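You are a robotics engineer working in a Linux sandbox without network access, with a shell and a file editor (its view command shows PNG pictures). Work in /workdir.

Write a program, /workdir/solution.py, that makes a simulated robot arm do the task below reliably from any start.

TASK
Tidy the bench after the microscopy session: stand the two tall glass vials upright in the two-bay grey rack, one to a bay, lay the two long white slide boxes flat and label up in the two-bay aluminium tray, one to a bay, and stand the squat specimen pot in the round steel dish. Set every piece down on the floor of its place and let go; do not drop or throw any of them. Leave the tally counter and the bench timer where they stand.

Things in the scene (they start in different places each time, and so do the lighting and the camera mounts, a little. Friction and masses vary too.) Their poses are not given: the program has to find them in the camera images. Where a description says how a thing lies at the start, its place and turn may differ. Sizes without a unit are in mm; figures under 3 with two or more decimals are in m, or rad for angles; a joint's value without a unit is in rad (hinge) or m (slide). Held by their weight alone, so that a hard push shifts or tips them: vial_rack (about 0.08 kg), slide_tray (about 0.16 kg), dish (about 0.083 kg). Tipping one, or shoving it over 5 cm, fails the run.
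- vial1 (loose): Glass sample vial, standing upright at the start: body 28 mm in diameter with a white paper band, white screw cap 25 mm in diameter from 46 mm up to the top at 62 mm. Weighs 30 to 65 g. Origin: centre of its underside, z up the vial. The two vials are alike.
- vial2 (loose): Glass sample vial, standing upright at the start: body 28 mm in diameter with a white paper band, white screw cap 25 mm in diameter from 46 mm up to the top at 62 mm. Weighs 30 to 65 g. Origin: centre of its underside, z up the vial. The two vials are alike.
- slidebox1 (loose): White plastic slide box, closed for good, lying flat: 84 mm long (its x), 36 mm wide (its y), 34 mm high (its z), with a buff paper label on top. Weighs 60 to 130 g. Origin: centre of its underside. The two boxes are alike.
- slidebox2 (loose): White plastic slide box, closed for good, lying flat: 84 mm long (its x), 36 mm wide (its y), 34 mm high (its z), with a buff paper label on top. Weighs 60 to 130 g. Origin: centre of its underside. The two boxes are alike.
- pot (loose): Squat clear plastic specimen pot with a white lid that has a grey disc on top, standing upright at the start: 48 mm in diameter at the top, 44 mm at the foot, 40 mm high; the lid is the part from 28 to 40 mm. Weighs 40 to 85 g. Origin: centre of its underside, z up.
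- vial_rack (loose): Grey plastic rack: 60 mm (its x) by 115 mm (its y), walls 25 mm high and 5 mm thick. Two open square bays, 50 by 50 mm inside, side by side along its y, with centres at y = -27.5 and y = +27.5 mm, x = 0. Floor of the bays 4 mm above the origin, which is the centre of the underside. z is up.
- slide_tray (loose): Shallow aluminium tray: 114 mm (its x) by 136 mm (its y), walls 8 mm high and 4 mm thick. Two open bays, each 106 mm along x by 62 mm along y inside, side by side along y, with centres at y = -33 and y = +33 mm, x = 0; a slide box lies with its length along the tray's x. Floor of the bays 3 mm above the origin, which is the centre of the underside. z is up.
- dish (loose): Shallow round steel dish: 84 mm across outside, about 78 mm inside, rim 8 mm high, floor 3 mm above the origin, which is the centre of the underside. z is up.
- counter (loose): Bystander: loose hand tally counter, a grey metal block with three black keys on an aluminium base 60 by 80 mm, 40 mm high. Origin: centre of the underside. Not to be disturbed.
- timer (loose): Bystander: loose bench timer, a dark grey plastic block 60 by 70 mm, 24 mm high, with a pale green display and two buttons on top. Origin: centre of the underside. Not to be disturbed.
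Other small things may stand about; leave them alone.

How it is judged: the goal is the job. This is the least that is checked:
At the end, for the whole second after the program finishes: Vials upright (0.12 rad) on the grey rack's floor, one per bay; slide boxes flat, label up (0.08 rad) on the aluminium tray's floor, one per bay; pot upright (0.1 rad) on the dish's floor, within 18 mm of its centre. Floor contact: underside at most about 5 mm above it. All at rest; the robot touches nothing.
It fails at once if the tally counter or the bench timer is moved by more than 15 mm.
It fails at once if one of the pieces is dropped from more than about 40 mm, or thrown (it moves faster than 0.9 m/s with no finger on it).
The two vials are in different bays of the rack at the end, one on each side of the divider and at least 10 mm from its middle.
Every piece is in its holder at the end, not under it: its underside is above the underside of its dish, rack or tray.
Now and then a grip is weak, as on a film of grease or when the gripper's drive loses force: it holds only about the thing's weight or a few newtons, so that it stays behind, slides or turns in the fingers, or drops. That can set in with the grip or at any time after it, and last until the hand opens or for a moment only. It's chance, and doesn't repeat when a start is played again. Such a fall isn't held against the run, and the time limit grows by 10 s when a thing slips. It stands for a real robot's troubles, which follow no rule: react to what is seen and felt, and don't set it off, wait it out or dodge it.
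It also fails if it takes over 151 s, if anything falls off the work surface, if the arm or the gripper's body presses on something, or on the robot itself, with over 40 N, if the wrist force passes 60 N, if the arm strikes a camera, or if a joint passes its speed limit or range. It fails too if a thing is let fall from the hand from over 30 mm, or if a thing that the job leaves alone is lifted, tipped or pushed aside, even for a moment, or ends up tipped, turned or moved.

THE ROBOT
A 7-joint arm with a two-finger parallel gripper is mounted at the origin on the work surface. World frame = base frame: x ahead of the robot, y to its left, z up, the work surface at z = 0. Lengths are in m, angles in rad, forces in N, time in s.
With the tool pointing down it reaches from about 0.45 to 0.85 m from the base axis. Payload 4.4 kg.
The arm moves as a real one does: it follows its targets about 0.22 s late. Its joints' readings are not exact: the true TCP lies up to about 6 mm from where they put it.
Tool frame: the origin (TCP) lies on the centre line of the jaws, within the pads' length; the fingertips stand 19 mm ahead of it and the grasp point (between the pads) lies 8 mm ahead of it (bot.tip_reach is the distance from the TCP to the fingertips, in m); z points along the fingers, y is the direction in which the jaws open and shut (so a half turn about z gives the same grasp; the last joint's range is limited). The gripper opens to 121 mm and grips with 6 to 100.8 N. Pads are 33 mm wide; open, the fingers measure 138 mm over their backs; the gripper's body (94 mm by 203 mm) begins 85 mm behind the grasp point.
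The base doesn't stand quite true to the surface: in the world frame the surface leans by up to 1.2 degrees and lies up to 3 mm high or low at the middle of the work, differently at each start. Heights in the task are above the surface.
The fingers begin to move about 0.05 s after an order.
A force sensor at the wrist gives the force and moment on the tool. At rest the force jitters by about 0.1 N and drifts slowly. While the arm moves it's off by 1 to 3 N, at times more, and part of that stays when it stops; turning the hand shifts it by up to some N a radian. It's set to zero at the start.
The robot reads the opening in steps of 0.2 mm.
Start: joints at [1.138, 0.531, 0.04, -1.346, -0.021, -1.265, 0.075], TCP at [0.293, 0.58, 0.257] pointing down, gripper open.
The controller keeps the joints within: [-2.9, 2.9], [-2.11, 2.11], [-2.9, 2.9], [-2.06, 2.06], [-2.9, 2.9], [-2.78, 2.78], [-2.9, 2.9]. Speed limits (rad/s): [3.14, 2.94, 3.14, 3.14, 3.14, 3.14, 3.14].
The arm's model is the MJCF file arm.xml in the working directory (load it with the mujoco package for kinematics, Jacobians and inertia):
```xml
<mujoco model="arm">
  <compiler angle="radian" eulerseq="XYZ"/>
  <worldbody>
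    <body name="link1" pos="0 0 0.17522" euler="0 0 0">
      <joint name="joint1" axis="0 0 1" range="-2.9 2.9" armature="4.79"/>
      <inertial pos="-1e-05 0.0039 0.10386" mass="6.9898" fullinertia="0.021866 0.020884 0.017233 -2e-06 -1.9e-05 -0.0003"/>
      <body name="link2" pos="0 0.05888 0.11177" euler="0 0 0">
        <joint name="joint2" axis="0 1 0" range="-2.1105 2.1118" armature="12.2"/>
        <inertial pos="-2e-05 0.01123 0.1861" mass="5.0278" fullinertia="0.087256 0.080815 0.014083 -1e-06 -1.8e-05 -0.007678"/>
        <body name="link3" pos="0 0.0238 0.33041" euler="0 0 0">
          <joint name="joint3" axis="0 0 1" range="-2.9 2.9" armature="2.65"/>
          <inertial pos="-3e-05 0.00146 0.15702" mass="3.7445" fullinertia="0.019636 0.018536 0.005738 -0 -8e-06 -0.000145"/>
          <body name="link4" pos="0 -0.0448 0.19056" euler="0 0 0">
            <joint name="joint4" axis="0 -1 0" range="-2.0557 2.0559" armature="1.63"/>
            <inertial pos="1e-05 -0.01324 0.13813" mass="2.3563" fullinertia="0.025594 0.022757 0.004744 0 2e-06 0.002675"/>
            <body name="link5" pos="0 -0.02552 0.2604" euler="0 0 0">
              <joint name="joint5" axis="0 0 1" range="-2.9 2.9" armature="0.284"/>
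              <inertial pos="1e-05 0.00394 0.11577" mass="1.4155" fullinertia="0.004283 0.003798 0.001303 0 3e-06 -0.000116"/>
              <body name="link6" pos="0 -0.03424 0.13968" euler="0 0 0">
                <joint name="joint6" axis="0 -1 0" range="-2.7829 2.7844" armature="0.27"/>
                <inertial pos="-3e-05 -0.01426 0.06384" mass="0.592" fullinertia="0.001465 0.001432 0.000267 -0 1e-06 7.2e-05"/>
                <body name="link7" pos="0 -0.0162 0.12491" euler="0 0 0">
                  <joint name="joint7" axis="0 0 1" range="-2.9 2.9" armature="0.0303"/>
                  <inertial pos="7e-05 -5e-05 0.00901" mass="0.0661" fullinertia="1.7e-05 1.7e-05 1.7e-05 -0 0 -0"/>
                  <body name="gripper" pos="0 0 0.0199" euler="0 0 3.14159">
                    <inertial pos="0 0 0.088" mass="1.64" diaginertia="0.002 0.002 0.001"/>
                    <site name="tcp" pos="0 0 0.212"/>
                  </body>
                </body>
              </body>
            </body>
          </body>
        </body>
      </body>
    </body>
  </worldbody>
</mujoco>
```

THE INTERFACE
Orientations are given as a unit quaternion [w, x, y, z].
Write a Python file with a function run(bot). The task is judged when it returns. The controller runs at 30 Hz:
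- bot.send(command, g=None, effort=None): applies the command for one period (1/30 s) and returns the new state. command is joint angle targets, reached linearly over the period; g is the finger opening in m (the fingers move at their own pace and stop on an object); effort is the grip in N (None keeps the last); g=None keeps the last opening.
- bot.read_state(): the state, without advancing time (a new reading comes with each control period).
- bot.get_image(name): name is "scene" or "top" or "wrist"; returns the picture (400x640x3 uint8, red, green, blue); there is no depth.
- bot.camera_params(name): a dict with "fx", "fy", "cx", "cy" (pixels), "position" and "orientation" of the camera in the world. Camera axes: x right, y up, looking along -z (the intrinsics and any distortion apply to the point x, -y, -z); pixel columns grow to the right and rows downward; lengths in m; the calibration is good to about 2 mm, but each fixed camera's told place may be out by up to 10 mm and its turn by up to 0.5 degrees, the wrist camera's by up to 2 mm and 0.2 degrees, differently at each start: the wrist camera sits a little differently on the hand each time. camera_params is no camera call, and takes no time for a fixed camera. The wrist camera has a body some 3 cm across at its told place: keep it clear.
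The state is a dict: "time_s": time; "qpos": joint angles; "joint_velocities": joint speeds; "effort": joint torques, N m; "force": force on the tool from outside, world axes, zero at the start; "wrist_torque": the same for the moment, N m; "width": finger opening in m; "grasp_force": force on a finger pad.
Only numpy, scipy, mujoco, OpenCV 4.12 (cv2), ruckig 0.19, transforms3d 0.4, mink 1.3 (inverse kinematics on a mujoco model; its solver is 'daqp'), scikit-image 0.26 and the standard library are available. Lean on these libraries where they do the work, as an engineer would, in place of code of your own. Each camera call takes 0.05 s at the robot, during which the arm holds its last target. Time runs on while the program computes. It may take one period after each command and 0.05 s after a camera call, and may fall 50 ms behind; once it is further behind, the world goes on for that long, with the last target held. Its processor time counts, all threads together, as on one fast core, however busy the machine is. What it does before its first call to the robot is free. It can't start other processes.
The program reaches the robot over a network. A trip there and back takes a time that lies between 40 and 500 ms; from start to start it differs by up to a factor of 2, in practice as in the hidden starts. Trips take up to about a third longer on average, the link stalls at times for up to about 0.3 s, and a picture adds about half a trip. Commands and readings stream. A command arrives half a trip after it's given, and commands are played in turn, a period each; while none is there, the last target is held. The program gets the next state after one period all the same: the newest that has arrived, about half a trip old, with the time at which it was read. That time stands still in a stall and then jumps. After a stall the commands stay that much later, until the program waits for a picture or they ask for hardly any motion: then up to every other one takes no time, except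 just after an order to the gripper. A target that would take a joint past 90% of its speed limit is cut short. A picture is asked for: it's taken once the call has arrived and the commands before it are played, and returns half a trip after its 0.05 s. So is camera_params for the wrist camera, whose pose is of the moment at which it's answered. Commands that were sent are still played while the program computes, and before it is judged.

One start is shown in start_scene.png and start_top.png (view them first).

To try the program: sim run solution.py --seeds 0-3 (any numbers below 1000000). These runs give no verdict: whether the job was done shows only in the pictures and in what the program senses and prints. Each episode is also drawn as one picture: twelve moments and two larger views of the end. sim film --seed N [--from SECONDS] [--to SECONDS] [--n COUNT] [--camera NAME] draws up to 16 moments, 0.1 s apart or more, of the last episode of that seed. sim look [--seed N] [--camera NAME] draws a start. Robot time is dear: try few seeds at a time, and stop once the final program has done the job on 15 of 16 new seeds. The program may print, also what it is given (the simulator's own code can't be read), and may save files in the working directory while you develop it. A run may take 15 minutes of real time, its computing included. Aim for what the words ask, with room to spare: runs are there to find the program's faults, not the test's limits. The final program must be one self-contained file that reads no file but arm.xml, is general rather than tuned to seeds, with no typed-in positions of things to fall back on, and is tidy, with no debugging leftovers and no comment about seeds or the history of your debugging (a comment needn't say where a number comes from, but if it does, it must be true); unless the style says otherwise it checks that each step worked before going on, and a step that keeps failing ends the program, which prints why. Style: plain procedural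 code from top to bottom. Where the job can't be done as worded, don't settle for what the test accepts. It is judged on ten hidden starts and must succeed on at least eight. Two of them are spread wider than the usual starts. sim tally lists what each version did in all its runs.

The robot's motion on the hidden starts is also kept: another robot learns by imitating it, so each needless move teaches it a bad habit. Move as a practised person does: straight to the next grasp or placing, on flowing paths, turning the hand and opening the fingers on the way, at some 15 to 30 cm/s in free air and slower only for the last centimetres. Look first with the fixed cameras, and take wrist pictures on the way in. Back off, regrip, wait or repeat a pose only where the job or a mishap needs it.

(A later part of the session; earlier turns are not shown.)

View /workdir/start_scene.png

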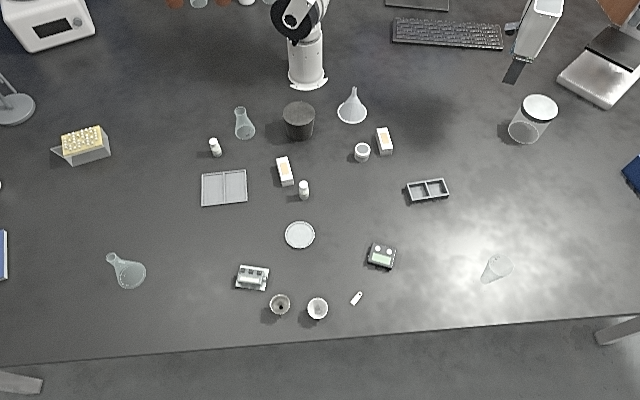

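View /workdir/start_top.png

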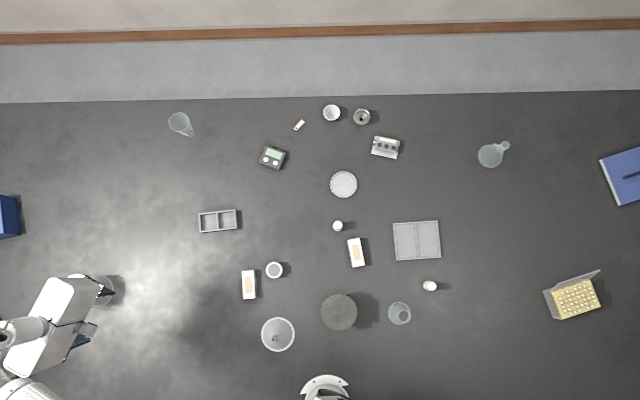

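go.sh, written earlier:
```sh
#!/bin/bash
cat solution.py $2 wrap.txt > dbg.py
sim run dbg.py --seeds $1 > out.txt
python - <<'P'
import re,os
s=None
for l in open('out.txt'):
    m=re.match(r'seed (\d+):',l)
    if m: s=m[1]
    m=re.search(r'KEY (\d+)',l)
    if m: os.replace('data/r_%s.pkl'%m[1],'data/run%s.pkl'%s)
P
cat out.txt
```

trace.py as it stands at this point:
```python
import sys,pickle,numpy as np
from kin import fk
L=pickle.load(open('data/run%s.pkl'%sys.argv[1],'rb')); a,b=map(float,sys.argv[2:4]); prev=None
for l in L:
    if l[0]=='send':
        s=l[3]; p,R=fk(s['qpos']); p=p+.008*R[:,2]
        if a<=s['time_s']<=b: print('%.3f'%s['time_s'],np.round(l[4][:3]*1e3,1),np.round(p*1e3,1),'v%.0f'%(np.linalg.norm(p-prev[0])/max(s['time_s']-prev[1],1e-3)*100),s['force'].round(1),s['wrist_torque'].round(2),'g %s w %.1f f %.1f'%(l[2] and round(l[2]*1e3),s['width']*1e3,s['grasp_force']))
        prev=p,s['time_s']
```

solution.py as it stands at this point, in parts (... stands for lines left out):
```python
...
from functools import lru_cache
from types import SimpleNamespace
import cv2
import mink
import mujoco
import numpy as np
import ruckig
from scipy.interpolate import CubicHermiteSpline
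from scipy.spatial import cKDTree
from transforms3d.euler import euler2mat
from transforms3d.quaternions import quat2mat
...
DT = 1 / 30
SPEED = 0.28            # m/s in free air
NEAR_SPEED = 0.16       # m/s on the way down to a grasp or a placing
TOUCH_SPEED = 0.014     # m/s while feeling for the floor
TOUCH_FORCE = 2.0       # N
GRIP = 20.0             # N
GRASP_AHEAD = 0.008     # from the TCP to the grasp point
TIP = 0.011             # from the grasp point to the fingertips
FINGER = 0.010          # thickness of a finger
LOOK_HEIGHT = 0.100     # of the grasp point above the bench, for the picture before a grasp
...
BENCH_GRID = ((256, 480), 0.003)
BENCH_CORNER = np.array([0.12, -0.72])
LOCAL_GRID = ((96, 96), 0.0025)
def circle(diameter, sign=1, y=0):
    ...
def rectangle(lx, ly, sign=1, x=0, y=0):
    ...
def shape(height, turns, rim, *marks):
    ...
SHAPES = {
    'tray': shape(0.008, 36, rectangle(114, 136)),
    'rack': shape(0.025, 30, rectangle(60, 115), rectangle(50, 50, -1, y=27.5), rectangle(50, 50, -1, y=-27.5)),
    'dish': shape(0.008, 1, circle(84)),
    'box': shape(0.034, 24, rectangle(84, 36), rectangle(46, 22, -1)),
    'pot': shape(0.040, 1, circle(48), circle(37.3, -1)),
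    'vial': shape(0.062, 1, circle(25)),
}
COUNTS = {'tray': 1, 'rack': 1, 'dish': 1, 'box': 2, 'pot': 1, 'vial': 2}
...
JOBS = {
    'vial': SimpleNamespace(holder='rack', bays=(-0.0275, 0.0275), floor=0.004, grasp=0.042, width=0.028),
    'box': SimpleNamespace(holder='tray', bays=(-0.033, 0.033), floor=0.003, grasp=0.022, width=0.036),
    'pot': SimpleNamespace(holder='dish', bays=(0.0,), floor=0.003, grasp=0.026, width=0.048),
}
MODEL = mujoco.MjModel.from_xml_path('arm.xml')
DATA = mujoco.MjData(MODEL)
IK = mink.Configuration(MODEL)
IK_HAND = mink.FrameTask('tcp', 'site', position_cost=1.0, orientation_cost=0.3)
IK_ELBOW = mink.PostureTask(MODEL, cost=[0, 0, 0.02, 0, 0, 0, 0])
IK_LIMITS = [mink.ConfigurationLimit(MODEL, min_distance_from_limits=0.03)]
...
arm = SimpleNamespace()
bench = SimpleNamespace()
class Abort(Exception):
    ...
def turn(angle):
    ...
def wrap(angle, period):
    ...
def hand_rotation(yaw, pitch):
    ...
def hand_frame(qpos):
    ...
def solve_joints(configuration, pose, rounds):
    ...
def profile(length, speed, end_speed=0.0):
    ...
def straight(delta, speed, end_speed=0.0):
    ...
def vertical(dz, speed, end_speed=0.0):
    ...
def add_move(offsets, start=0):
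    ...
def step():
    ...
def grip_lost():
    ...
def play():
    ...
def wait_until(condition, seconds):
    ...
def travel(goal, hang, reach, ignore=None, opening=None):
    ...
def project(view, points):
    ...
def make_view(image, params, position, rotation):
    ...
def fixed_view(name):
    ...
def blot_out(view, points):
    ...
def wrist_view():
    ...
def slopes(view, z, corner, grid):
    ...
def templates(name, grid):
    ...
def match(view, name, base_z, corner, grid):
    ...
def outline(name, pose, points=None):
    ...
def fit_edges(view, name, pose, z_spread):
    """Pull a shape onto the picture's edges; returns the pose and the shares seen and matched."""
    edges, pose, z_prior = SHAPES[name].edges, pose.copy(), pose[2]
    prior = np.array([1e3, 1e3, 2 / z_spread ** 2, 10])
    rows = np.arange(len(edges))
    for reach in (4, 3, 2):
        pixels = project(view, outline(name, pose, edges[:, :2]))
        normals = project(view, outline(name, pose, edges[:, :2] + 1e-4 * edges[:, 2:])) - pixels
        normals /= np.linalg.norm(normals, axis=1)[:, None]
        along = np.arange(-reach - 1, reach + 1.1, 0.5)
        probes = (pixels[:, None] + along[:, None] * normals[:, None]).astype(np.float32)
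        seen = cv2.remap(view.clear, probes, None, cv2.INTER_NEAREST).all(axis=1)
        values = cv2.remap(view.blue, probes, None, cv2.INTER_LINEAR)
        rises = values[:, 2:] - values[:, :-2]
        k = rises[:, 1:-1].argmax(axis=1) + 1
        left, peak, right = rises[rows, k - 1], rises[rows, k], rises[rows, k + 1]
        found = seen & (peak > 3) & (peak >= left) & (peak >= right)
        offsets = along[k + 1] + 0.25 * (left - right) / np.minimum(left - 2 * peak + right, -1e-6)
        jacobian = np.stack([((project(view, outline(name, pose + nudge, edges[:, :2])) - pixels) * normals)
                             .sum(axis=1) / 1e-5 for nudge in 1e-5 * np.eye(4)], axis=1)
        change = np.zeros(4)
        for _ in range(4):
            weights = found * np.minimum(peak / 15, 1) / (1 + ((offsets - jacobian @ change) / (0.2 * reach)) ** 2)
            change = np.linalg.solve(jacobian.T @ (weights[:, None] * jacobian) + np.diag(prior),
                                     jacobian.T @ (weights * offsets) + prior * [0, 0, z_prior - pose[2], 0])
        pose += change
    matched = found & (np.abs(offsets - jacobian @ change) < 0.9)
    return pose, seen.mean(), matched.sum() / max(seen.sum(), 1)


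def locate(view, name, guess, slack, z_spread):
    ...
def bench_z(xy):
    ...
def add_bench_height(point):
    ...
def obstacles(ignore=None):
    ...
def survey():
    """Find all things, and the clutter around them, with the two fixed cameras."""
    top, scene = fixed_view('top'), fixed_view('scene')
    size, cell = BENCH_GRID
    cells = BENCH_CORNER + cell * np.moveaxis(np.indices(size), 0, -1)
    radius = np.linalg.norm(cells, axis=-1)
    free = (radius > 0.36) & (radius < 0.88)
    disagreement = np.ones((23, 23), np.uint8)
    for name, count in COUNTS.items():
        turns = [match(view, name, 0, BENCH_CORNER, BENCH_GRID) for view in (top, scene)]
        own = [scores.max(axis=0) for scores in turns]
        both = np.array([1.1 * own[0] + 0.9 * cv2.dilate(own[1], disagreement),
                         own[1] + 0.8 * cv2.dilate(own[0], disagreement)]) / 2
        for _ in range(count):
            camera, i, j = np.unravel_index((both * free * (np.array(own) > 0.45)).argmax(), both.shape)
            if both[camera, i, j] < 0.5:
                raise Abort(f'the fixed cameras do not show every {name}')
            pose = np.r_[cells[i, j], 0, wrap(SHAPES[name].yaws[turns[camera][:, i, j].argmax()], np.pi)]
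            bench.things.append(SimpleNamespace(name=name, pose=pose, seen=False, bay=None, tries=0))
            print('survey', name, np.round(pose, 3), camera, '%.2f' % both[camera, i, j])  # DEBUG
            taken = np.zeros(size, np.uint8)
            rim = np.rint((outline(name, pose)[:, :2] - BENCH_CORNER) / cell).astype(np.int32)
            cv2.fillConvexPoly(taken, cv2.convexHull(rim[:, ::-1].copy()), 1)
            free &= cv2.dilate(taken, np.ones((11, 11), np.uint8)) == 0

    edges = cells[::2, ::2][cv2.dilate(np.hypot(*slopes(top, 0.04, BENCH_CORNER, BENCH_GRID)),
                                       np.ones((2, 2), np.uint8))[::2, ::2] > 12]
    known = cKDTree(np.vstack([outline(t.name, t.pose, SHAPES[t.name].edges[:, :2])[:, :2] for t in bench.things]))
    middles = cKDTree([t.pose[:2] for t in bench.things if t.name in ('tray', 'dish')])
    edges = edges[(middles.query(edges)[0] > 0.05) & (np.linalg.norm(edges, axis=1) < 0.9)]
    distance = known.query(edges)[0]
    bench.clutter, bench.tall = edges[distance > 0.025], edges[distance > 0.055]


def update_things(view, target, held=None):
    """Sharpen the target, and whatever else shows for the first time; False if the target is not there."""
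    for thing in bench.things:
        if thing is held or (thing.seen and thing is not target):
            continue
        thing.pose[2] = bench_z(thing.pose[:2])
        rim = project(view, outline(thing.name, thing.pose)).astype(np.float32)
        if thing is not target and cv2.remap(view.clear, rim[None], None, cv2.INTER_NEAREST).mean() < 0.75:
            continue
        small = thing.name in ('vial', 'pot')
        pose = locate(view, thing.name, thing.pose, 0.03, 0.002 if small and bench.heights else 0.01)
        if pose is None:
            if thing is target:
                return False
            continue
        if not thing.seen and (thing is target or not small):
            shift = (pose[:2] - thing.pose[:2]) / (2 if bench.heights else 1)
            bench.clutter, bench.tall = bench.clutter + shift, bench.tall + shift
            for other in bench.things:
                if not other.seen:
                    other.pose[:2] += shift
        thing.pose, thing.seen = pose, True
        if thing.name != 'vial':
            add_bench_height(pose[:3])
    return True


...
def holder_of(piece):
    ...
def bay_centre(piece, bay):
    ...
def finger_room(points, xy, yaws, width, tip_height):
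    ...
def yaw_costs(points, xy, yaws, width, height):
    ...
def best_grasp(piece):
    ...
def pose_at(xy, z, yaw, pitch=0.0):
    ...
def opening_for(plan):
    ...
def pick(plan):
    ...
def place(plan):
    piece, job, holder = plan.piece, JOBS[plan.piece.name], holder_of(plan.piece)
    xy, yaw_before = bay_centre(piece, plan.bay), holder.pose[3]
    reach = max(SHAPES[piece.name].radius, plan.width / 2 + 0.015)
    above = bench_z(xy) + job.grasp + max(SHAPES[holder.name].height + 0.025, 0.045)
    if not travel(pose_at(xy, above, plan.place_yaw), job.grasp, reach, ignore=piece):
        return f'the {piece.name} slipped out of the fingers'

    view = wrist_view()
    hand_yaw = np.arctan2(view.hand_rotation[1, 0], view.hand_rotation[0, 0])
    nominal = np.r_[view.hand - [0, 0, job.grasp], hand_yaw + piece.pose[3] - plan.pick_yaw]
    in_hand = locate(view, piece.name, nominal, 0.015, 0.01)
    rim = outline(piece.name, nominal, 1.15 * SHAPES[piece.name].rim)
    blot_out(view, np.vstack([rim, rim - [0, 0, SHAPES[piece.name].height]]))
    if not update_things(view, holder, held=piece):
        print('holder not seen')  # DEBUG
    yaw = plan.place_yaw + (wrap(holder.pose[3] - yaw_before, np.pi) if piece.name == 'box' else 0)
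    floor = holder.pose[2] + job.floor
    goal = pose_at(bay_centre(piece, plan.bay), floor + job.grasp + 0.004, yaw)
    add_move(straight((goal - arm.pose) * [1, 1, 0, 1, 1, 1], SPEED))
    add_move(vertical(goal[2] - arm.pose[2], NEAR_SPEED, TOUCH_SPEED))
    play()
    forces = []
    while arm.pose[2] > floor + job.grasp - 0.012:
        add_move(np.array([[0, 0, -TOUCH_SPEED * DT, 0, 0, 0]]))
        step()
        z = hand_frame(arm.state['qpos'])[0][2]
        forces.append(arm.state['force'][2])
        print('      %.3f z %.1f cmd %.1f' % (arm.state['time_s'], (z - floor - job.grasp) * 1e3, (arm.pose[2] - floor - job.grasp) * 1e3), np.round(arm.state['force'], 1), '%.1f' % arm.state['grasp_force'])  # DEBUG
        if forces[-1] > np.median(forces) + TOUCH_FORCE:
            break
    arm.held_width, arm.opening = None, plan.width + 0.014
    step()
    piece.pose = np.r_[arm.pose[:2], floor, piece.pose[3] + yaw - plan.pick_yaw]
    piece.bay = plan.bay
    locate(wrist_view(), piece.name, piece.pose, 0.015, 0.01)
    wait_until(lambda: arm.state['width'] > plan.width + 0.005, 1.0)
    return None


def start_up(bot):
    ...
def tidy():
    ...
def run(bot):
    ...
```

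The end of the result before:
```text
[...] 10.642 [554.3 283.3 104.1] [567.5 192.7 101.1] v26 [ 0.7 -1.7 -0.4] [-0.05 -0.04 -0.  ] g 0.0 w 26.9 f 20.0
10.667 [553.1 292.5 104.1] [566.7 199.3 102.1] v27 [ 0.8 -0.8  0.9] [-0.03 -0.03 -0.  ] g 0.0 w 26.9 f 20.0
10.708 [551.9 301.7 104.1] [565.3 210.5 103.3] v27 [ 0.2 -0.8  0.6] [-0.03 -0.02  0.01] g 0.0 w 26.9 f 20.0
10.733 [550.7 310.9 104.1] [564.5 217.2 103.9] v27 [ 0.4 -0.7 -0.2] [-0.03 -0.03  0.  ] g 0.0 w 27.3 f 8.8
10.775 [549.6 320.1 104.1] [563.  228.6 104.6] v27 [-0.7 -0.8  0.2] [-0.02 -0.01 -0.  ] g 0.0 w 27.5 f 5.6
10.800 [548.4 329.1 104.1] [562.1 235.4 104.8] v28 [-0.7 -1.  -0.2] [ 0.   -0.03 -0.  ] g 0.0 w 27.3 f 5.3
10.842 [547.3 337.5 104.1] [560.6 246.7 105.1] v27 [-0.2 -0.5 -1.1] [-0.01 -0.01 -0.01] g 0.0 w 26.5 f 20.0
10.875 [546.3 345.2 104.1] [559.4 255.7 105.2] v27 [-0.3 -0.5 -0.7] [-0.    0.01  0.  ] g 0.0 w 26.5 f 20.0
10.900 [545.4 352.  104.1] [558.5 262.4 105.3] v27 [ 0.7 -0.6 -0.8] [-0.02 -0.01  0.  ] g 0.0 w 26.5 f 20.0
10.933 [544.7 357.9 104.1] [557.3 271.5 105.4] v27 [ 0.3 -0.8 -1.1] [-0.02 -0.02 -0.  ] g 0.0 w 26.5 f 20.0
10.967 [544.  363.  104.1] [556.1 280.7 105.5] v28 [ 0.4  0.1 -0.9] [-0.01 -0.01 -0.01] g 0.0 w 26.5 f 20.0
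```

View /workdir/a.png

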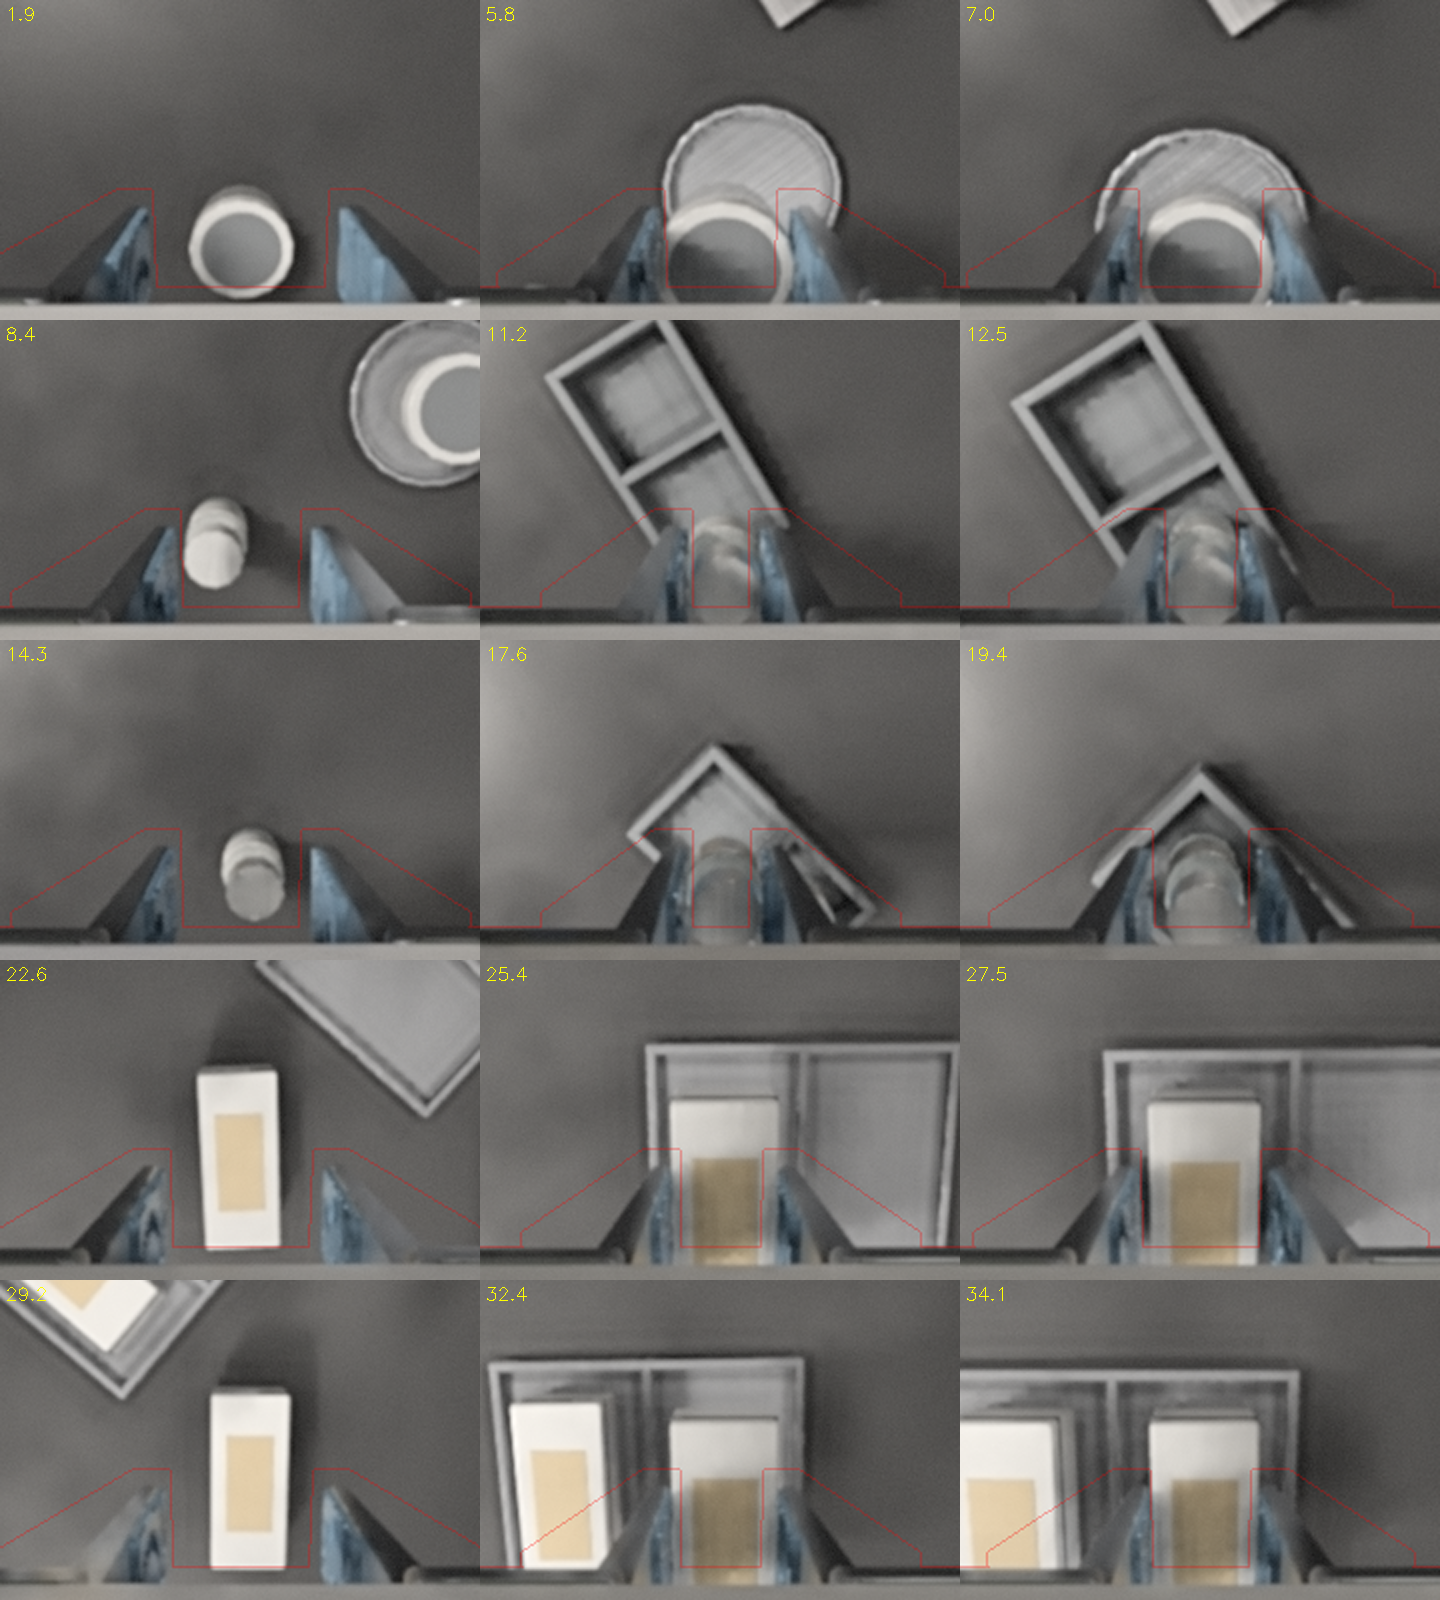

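```bash
cd /workdir; python - <<'E'
s=open('solution.py').read()
a=s.index("        print('      %.3f z %.1f"); b=s.index("\n",a)+1
s=s[:a]+s[b:]
s=s.replace("    arm.held_width, arm.opening = None, plan.width + 0.014","    print('   touch %.2f z %.1f' % (arm.state['time_s'], (z - floor - job.grasp) * 1e3), np.round(arm.state['force'], 1), arm.state['width'])  # DEBUG\n    arm.held_width, arm.opening = None, plan.width + 0.014")
s=s.replace("2 / z_spread ** 2","0.04 * len(edges) / z_spread ** 2")
s=s.replace("0.002 if small and bench.heights else 0.01","0.002 if thing.seen or (small and bench.heights) else 0.01")
s=s.replace("            print('survey', name, np.round(pose, 3), camera, '%.2f' % both[camera, i, j])  # DEBUG\n","")
open('solution.py','w').write(s)
E
cat > dips.py <<'E'
import sys,pickle,numpy as np
for n in sys.argv[1:]:
    L=[l for l in pickle.load(open('data/run%s.pkl'%n,'rb')) if l[0]=='send']; held=None; out=[]; flag=False
    for l in L:
        s=l[3]
        if l[2]!=0.0: held=None; flag=False; continue
        if held is None:
            if s['grasp_force']>15: held=s['width']
            continue
        bad=s['grasp_force']<15 or abs(s['width']-held)>0.0007
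        if bad and not flag: out.append('%.2f(f%.0f w%.1f/%.1f)'%(s['time_s'],s['grasp_force'],s['width']*1e3,held*1e3))
        flag=bad
    print(n,*out)
E
./go.sh 1-6; python dips.py 0 1 2 3 4 5 6
```

```text
seed 1: ran (35.32 s, 0.17 s of it while the program computed)
  peaks (forces smoothed over 0.04 s; joint_speed as a share of its limit): {'wrist_N': 28.73, 'joint_speed': 0.35}
  printed:
    0.025 pot w 0.048 yaw -0.26 -0.26 cost 0.52
          locate rack [ 8.2 -8.7  3.  35.9] 1.00 0.99
          locate dish [  2.    1.6   0.6 -11.1] 0.90 1.00
          locate pot [-4.000e-01 -1.000e-01  1.200e+00 -1.914e+02] 1.00 1.00
       grip 3.7167 0.047397 20.00740229676012
          locate pot [  1.1   0.5  -1.6 171.6] 0.31 0.73
          locate dish [ 2.000e-01 -1.800e+00 -3.000e-01 -2.415e+02] 0.54 1.00
       touch 6.25 z 0.8 [-2.7  1.  11.3] 0.047397
          locate pot [  2.5   0.5   2.4 269.4] 0.38 0.69
    6.425 vial w 0.028 yaw -0.26 -0.38 cost 0.35
          locate vial [ 3.3 -5.7 -0.1 79.2] 0.69 0.93
       grip 9.6417 0.027267 20.002391363198058
          locate vial [ 0.2  1.3 -0.1 20.2] 0.23 1.00
          locate rack [ 1.6 -2.7  0.3 -4.2] 0.38 0.97
       touch 11.89 z -0.1 [-1.3  1.5 17.8] 0.027267
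          locate vial [14.6 -4.6 -0.1  1. ] 0.59 0.52
    12.0917 vial w 0.028 yaw -0.52 -0.65 cost 0.25
          locate tray [ 0.6 -0.8  4.2 20.7] 0.95 1.00
          locate vial [-2.3 -1.6 -0.2 19.6] 0.67 0.92
       grip 14.75 0.027084 20.016460502520204
          locate vial [ 0.9  1.2 -0.2 95.9] 0.21 1.00
          locate rack [ 0.   1.   0.6 -4.5] 0.65 0.92
          locate box [-0.9  1.3 -1.5 -7.4] 1.00 0.98
       touch 17.77 z -0.3 [-1.1 -0.4  9.9] 0.027084
          locate vial [ 7.8 -4.6 -1.3 87.8] 0.49 0.63
    18.0083 box w 0.036 yaw -1.58 -2.86 cost 0.47
          locate box [3.2 0.1 0.2 1.5] 1.00 0.98
       grip 20.775 0.035868 20.006852746009827
          locate box [-0.4 -1.4 -2.7 -9.3] 0.43 0.91
          locate tray [ 1.7 -4.9  0.2  1.5] 0.51 0.98
       touch 23.46 z 0.9 [ 1.1  4.1 11.7] 0.035868
          locate box [ 0.  -1.5 -2.1 -7.3] 0.43 0.95
    23.6417 box w 0.036 yaw -1.31 -2.86 cost 1.12
          locate box [ 0.7  0.7  2.3 36.6] 0.88 0.99
       grip 28.4083 0.035868 20.00074714422226
          locate box [-0.2 -1.3 -3.3 -8.6] 0.43 0.91
          locate tray [-0.2 -0.4  1.   0.8] 0.56 1.00
       touch 33.02 z 1.2 [0.3 2.3 4.7] 0.035868
          locate box [-0.3 -1.3  0.1  1. ] 0.41 0.97
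    KEY 378515
seed 2: ran (20.9 s, 0.17 s of it while the program computed)
  peaks (forces smoothed over 0.04 s; joint_speed as a share of its limit): {'wrist_N': 25.9, 'joint_speed': 0.37}
  printed:
    0.025 vial w 0.028 yaw 1.05 0.99 cost 0.49
          locate rack [-7.7 -4.5  7.  38.8] 1.00 0.97
          locate dish [-2.9  1.9 -0.7 62.2] 1.00 1.00
          locate box [ -1.1   0.1  -2.8 -14.8] 1.00 1.00
          locate vial [  1.2   0.6  -0.4 140.7] 1.00 1.00
       grip 3.95 0.027084 20.10518751823838
          locate vial [  8.1  11.4  -0.1 -93. ] 0.46 0.50
          locate rack [-0.5  1.5  0.3  5.8] 0.70 0.78
       touch 6.53 z 1.3 [-1.8 -0.  19.1] 0.027084
          locate vial [   8.3   12.7    4.  -241.1] 0.56 0.36
    6.7167 pot w 0.048 yaw 1.05 1.11 cost 0.52
          locate box [  2.9  -0.6  -3.4 -35.1] 1.00 1.00
          locate pot [  0.   -0.3  -0.  167.7] 0.98 0.83
          locate vial [  -0.3   -1.2   -0.  -203.3] 1.00 0.95
       grip 10.5 0.047397 20.046177867479855
          locate pot [   0.4   -0.4    0.9 -248.4] 0.29 0.67
          locate dish [ 1.00e+00  1.80e+00 -3.00e-01  3.67e+02] 0.58 1.00
       touch 13.67 z 2.0 [-0.9  0.2 12.5] 0.047397
          locate pot [ 1.500e+00  8.000e-01 -2.000e-01 -3.884e+02] 0.40 0.51
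    13.8583 vial w 0.028 yaw -0.47 -0.53 cost 0.46
          locate tray [-2.3  4.5  2.3 21.6] 1.00 0.91
          locate vial [-2.100e+00  2.800e+00  1.000e-01  2.653e+02] 0.79 0.74
       grip 16.9417 0.027084 20.022377057684935
    Stopped: the vial slipped out of the fingers
    KEY 365461
seed 3: ran (36.8 s, 0.18 s of it while the program computed)
  peaks (forces smoothed over 0.04 s; joint_speed as a share of its limit): {'wrist_N': 23.54, 'joint_speed': 0.44}
  printed:
    0.025 box w 0.036 yaw 0.52 0.09 cost 0.47
          locate dish [-1.1 10.6 -1.7 37.4] 0.84 1.00
          locate box [ 1.2  0.3 -0.1 27.1] 1.00 1.00
       grip 3.3083 0.035868 19.99901980161667
          locate box [ 0.3 -0.4 -1.5 13.3] 0.41 0.84
          locate tray [ 5.7 -5.3  0.6 32.3] 0.50 0.99
       touch 8.19 z -3.4 [ 1.1  4.1 18.3] 0.035868
          locate box [ 0.5 -0.9 -2.6  3.2] 0.41 0.92
    8.4333 pot w 0.048 yaw 0.26 0.30 cost 0.40
          locate rack [ 0.7 -1.5  6.4 51.1] 1.00 0.99
          locate pot [ 1.700e+00  5.000e-01 -2.000e-01  3.098e+02] 1.00 0.93
          locate vial [-0.7  2.2 -0.1 68.4] 1.00 0.97
       grip 11.6083 0.04758 20.034273610515623
          locate pot [  -0.7   -0.5    0.9 -214.1] 0.30 0.90
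          locate dish [  0.6  -0.9   0.  307. ] 0.46 1.00
       touch 14.80 z 3.3 [-0.8 -0.6  5.1] 0.04758
          locate pot [ -0.2  -0.7   3.4 -58.7] 0.47 0.82
    15.2917 vial w 0.028 yaw 0.33 0.57 cost 0.34
          locate box [ -1.    2.8   0.4 -39. ] 0.91 1.00
          locate vial [-6.000e-01  1.000e-01 -1.000e-01  3.509e+02] 0.77 0.90
       grip 18.3167 0.026901 20.019689617292897
          locate vial [  12.4    7.5    1.8 -713.2] 0.46 0.56
          locate rack [  0.7   1.1   0.2 -20.7] 0.52 0.67
       touch 20.48 z 1.8 [-1.5  1.3 11.5] 0.026901
          locate vial [  12.9    8.2    1.4 -749.8] 0.56 0.36
    20.675 box w 0.036 yaw 1.14 0.12 cost 0.54
          locate box [ 0.9  3.6  0.1 -8.5] 0.90 0.85
       grip 23.675 0.035868 19.99466747045517
          locate box [-4.3 -0.6  0.9  0.8] 0.35 0.88
          locate tray [ 0.  -2.1 -0.6  7.3] 0.55 1.00
       touch 28.13 z -1.7 [ 0.3  0.4 14.5] 0.035868
          locate box [-3.9 -0.8  0.1  3.6] 0.35 0.94
    28.3167 vial w 0.028 yaw -1.31 -1.28 cost 0.46
          locate vial [  0.6  -4.7  -0.2 -92.4] 1.00 0.92
       grip 31.25 0.026901 17.22910212898924
          locate vial [-13.3   5.8   0.   43. ] 0.15 0.50
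          locate rack [-1.7 -0.6  0.1 27. ] 0.21 0.97
       touch 34.49 z 5.0 [-1.6 -1.9 11.7] 0.026535
          locate vial [-4.5  1.9 -0.2 34.7] 0.38 0.47
    KEY 355215
seed 4: ran (24.35 s, 0.17 s of it while the program computed)
  peaks (forces smoothed over 0.04 s; joint_speed as a share of its limit): {'wrist_N': 42.04, 'joint_speed': 0.42}
  printed:
    0.0333 pot w 0.048 yaw 0.79 0.79 cost 0.50
          locate pot [   7.2    6.     8.1 -115.4] 0.93 1.00
          locate vial [   1.6    1.3    0.8 -283.2] 1.00 0.95
       grip 3.8167 0.047397 20.6965196865076
          locate pot [ -1.2  -1.7  -1.4 209.5] 0.30 0.82
          locate dish [  3.6  -3.8  -1.2 -49.7] 0.47 1.00
       touch 7.11 z 3.5 [-2.5  2.  13.4] 0.047397
          locate pot [ -1.2  -1.7   1.3 247.3] 0.41 0.85
    7.3167 vial w 0.028 yaw 0.76 0.79 cost 0.25
          locate vial [ 2.000e+00 -3.900e+00  3.000e-01  3.416e+02] 1.00 1.00
       grip 10.0583 0.027084 21.893753595650196
          locate vial [ -0.1  -0.2   0.1 -92. ] 0.23 1.00
          locate rack [-1.4 -0.5 -0.2  3.7] 0.75 0.96
       touch 12.73 z 2.2 [0.8 1.  7. ] 0.026901
          locate vial [  7.7   7.8  -0.4 -87.6] 0.62 0.25
    12.9417 box w 0.036 yaw 0.52 0.00 cost 0.42
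          locate box [  2.3  -3.   -0.7 -38.9] 0.70 1.00
       grip 16.1417 0.035868 20.15286773443222
          locate box [-2.  -0.4 -2.1 24.4] 0.39 0.90
          locate tray [ 4.1 -3.  -6.3 12.7] 0.52 0.98
       touch 19.48 z 10.6 [ 0.8  7.9 41.9] 0.035868
          locate box [-3.1 -0.2  4.9  8.2] 0.39 0.86
    19.6833 vial w 0.028 yaw 0.52 0.79 cost 0.45
          locate vial [ 21.7 -13.5   0.  -20.6] 0.97 0.42
    Stopped: the vial is not where it was
    KEY 373722
seed 5: ran (34.35 s, 0.15 s of it while the program computed)
  peaks (forces smoothed over 0.04 s; joint_speed as a share of its limit): {'wrist_N': 20.9, 'joint_speed': 0.4}
  printed:
    0.025 vial w 0.028 yaw 1.05 0.99 cost 0.44
          locate box [  1.9   5.1   5.5 -52.3] 1.00 1.00
          locate vial [ 0.8 -1.4 -0.2 81.4] 0.87 0.97
       grip 3.7917 0.027084 20.008761238514126
          locate vial [  0.2  -1.7  -0.4 -16.2] 0.23 0.78
          locate rack [-4.4 -0.6  3.5 13.9] 0.45 0.85
       touch 6.43 z 0.8 [-0.6  0.1 11.2] 0.027084
          locate vial [ 4.9 12.8  2.4 10. ] 0.72 0.36
    6.6333 box w 0.036 yaw 1.39 -0.26 cost 0.34
          locate box [-0.5 -0.6  0.  12.2] 0.80 1.00
       grip 9.2667 0.035868 20.001749396324158
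          locate box [-0.2 -0.8 -0.8 -1.6] 0.36 0.88
          locate tray [  5.8  -3.   -0.4 -23.6] 0.60 0.99
       touch 12.32 z 0.2 [ 0.6 -0.2  1.6] 0.035868
          locate box [ 0.3 -1.1 -1.8  8.8] 0.41 0.90
    12.5417 pot w 0.048 yaw -0.26 -0.26 cost 0.16
          locate dish [  6.7  -5.2  -6.8 -99.4] 1.00 1.00
          locate pot [ 7.000e-01 -2.000e+00  2.000e-01 -2.343e+02] 0.93 0.96
       grip 15.0417 0.047397 20.04144333790464
          locate pot [-1.000e-01 -9.000e-01 -1.000e-01  2.431e+02] 0.30 0.88
          locate dish [  1.3   0.7   0.2 -93.6] 0.47 1.00
       touch 18.02 z 2.2 [1.3 0.4 4.8] 0.047397
          locate pot [ 1.000e-01 -8.000e-01  1.700e+00  1.046e+02] 0.37 0.88
    18.2167 vial w 0.028 yaw -0.79 -0.82 cost 0.33
          locate box [-1.  -2.4 -1.7 23.7] 1.00 0.99
          locate vial [ 1.5 -1.2  0.5  0.1] 1.00 0.97
       grip 20.9167 0.027084 20.213376718747895
          locate vial [-1.3 -0.5 -0.3 40.5] 0.23 1.00
          locate rack [ 2.1 -2.6 -0.  -3.1] 0.20 0.81
       touch 24.57 z 0.0 [-0.4 -1.5 16.4] 0.027084
          locate vial [ 7.2 -6.4 -0.2 56. ] 0.49 0.47
    24.7583 box w 0.036 yaw -0.37 -0.29 cost 0.87
          locate box [0.7 0.8 0.3 2.2] 0.78 1.00
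       grip 28.7833 0.035868 20.00006228685379
          locate box [-0.4 -1.  -0.4 13.3] 0.32 0.80
          locate tray [-0.1  0.4  0.2 -7. ] 0.55 1.00
       touch 32.05 z 0.8 [-0.1 -0.3 10. ] 0.035868
          locate box [-0.2 -1.   0.   3.5] 0.41 0.90
    KEY 367990
seed 6: ran (36.75 s, 0.14 s of it while the program computed)
  peaks (forces smoothed over 0.04 s; joint_speed as a share of its limit): {'wrist_N': 36.08, 'joint_speed': 0.4}
  printed:
    0.025 vial w 0.028 yaw 1.05 1.05 cost 0.34
          locate box [ 6.4  3.5  5.4 10.9] 1.00 0.95
          locate vial [  -1.4   -0.6    0.6 -160.8] 1.00 0.97
       grip 3.4583 0.027267 20.00630382914096
          locate vial [ 1.20e+00 -1.00e+00 -1.00e-01  2.11e+02] 0.23 0.78
          locate rack [-0.4  3.9  0.4 32.2] 0.28 0.98
       touch 7.21 z -2.0 [-0.8  0.8  6. ] 0.027267
          locate vial [  3.3  11.3   0.3 204.4] 0.67 0.35
    7.3917 box w 0.036 yaw 1.31 0.00 cost 0.38
          locate box [  1.8  -0.6   4.4 -15. ] 0.86 1.00
       grip 10.2917 0.035868 20.12731969356537
          locate box [-1.7 -0.9 -4.2 -5.4] 0.37 1.00
          locate tray [  0.    1.3   1.  -35.4] 0.49 1.00
       touch 13.38 z 1.0 [1.3 0.1 6.7] 0.035868
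          locate box [-1.  -1.9 -1.8 13.7] 0.48 1.00
    13.7917 pot w 0.048 yaw 0.00 0.00 cost 0.30
          locate pot [-1.1 -0.9  0.1 72. ] 1.00 1.00
          locate vial [ -1.8  -0.6   0.5 112.2] 1.00 1.00
       grip 16.7833 0.047397 20.00762724554079
          locate pot [  -0.8   -0.5   -1.  -136.6] 0.31 0.73
          locate dish [  -2.     1.7    2.6 -132.3] 0.42 1.00
       touch 21.16 z 3.3 [-0.3 -1.3  9. ] 0.047397
          locate pot [  0.1  -1.1   2.7 -55.8] 0.47 0.82
    21.5917 box w 0.036 yaw 0.40 -0.04 cost 0.39
          locate box [-1.1  2.1  0.3 -1.7] 0.76 1.00
       grip 24.2417 0.035868 19.995355010032654
          locate box [-1.6 -0.8 -2.8  1.2] 0.35 0.91
          locate tray [0.  0.1 0.8 1.3] 0.56 1.00
       touch 28.18 z -1.9 [-0.   3.8 16.8] 0.035868
          locate box [-0.9 -1.3 -3.2 -1.8] 0.39 0.99
    28.375 vial w 0.028 yaw -0.15 -0.75 cost 0.29
          locate vial [ -0.4   0.5  -0.4 -47.8] 0.95 1.00
       grip 30.9917 0.027084 20.10856648886147
          locate vial [-1.400e+00 -1.100e+00  4.000e-01  5.174e+02] 0.23 1.00
          locate rack [ -0.4  -0.3   0.  -10.3] 0.25 0.89
       touch 34.44 z 1.1 [ 0.1  0.2 15.4] 0.027084
          locate vial [-1.100e+00 -6.000e-01 -3.000e-01  5.407e+02] 0.31 0.92
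    KEY 412674
seed 1 drawn, picture: /workdir/pics/film_34_1.png
seed 2 drawn, picture: /workdir/pics/film_34_2.png
seed 3 drawn, picture: /workdir/pics/film_34_3.png
seed 4 drawn, picture: /workdir/pics/film_34_4.png
seed 5 drawn, picture: /workdir/pics/film_34_5.png
seed 6 drawn, picture: /workdir/pics/film_34_6.png
6 run
0 10.73(f9 w27.3/26.9)
1
2 17.28(f5 w27.5/27.1)
3
4 11.59(f6 w27.5/27.1)
5
6
```

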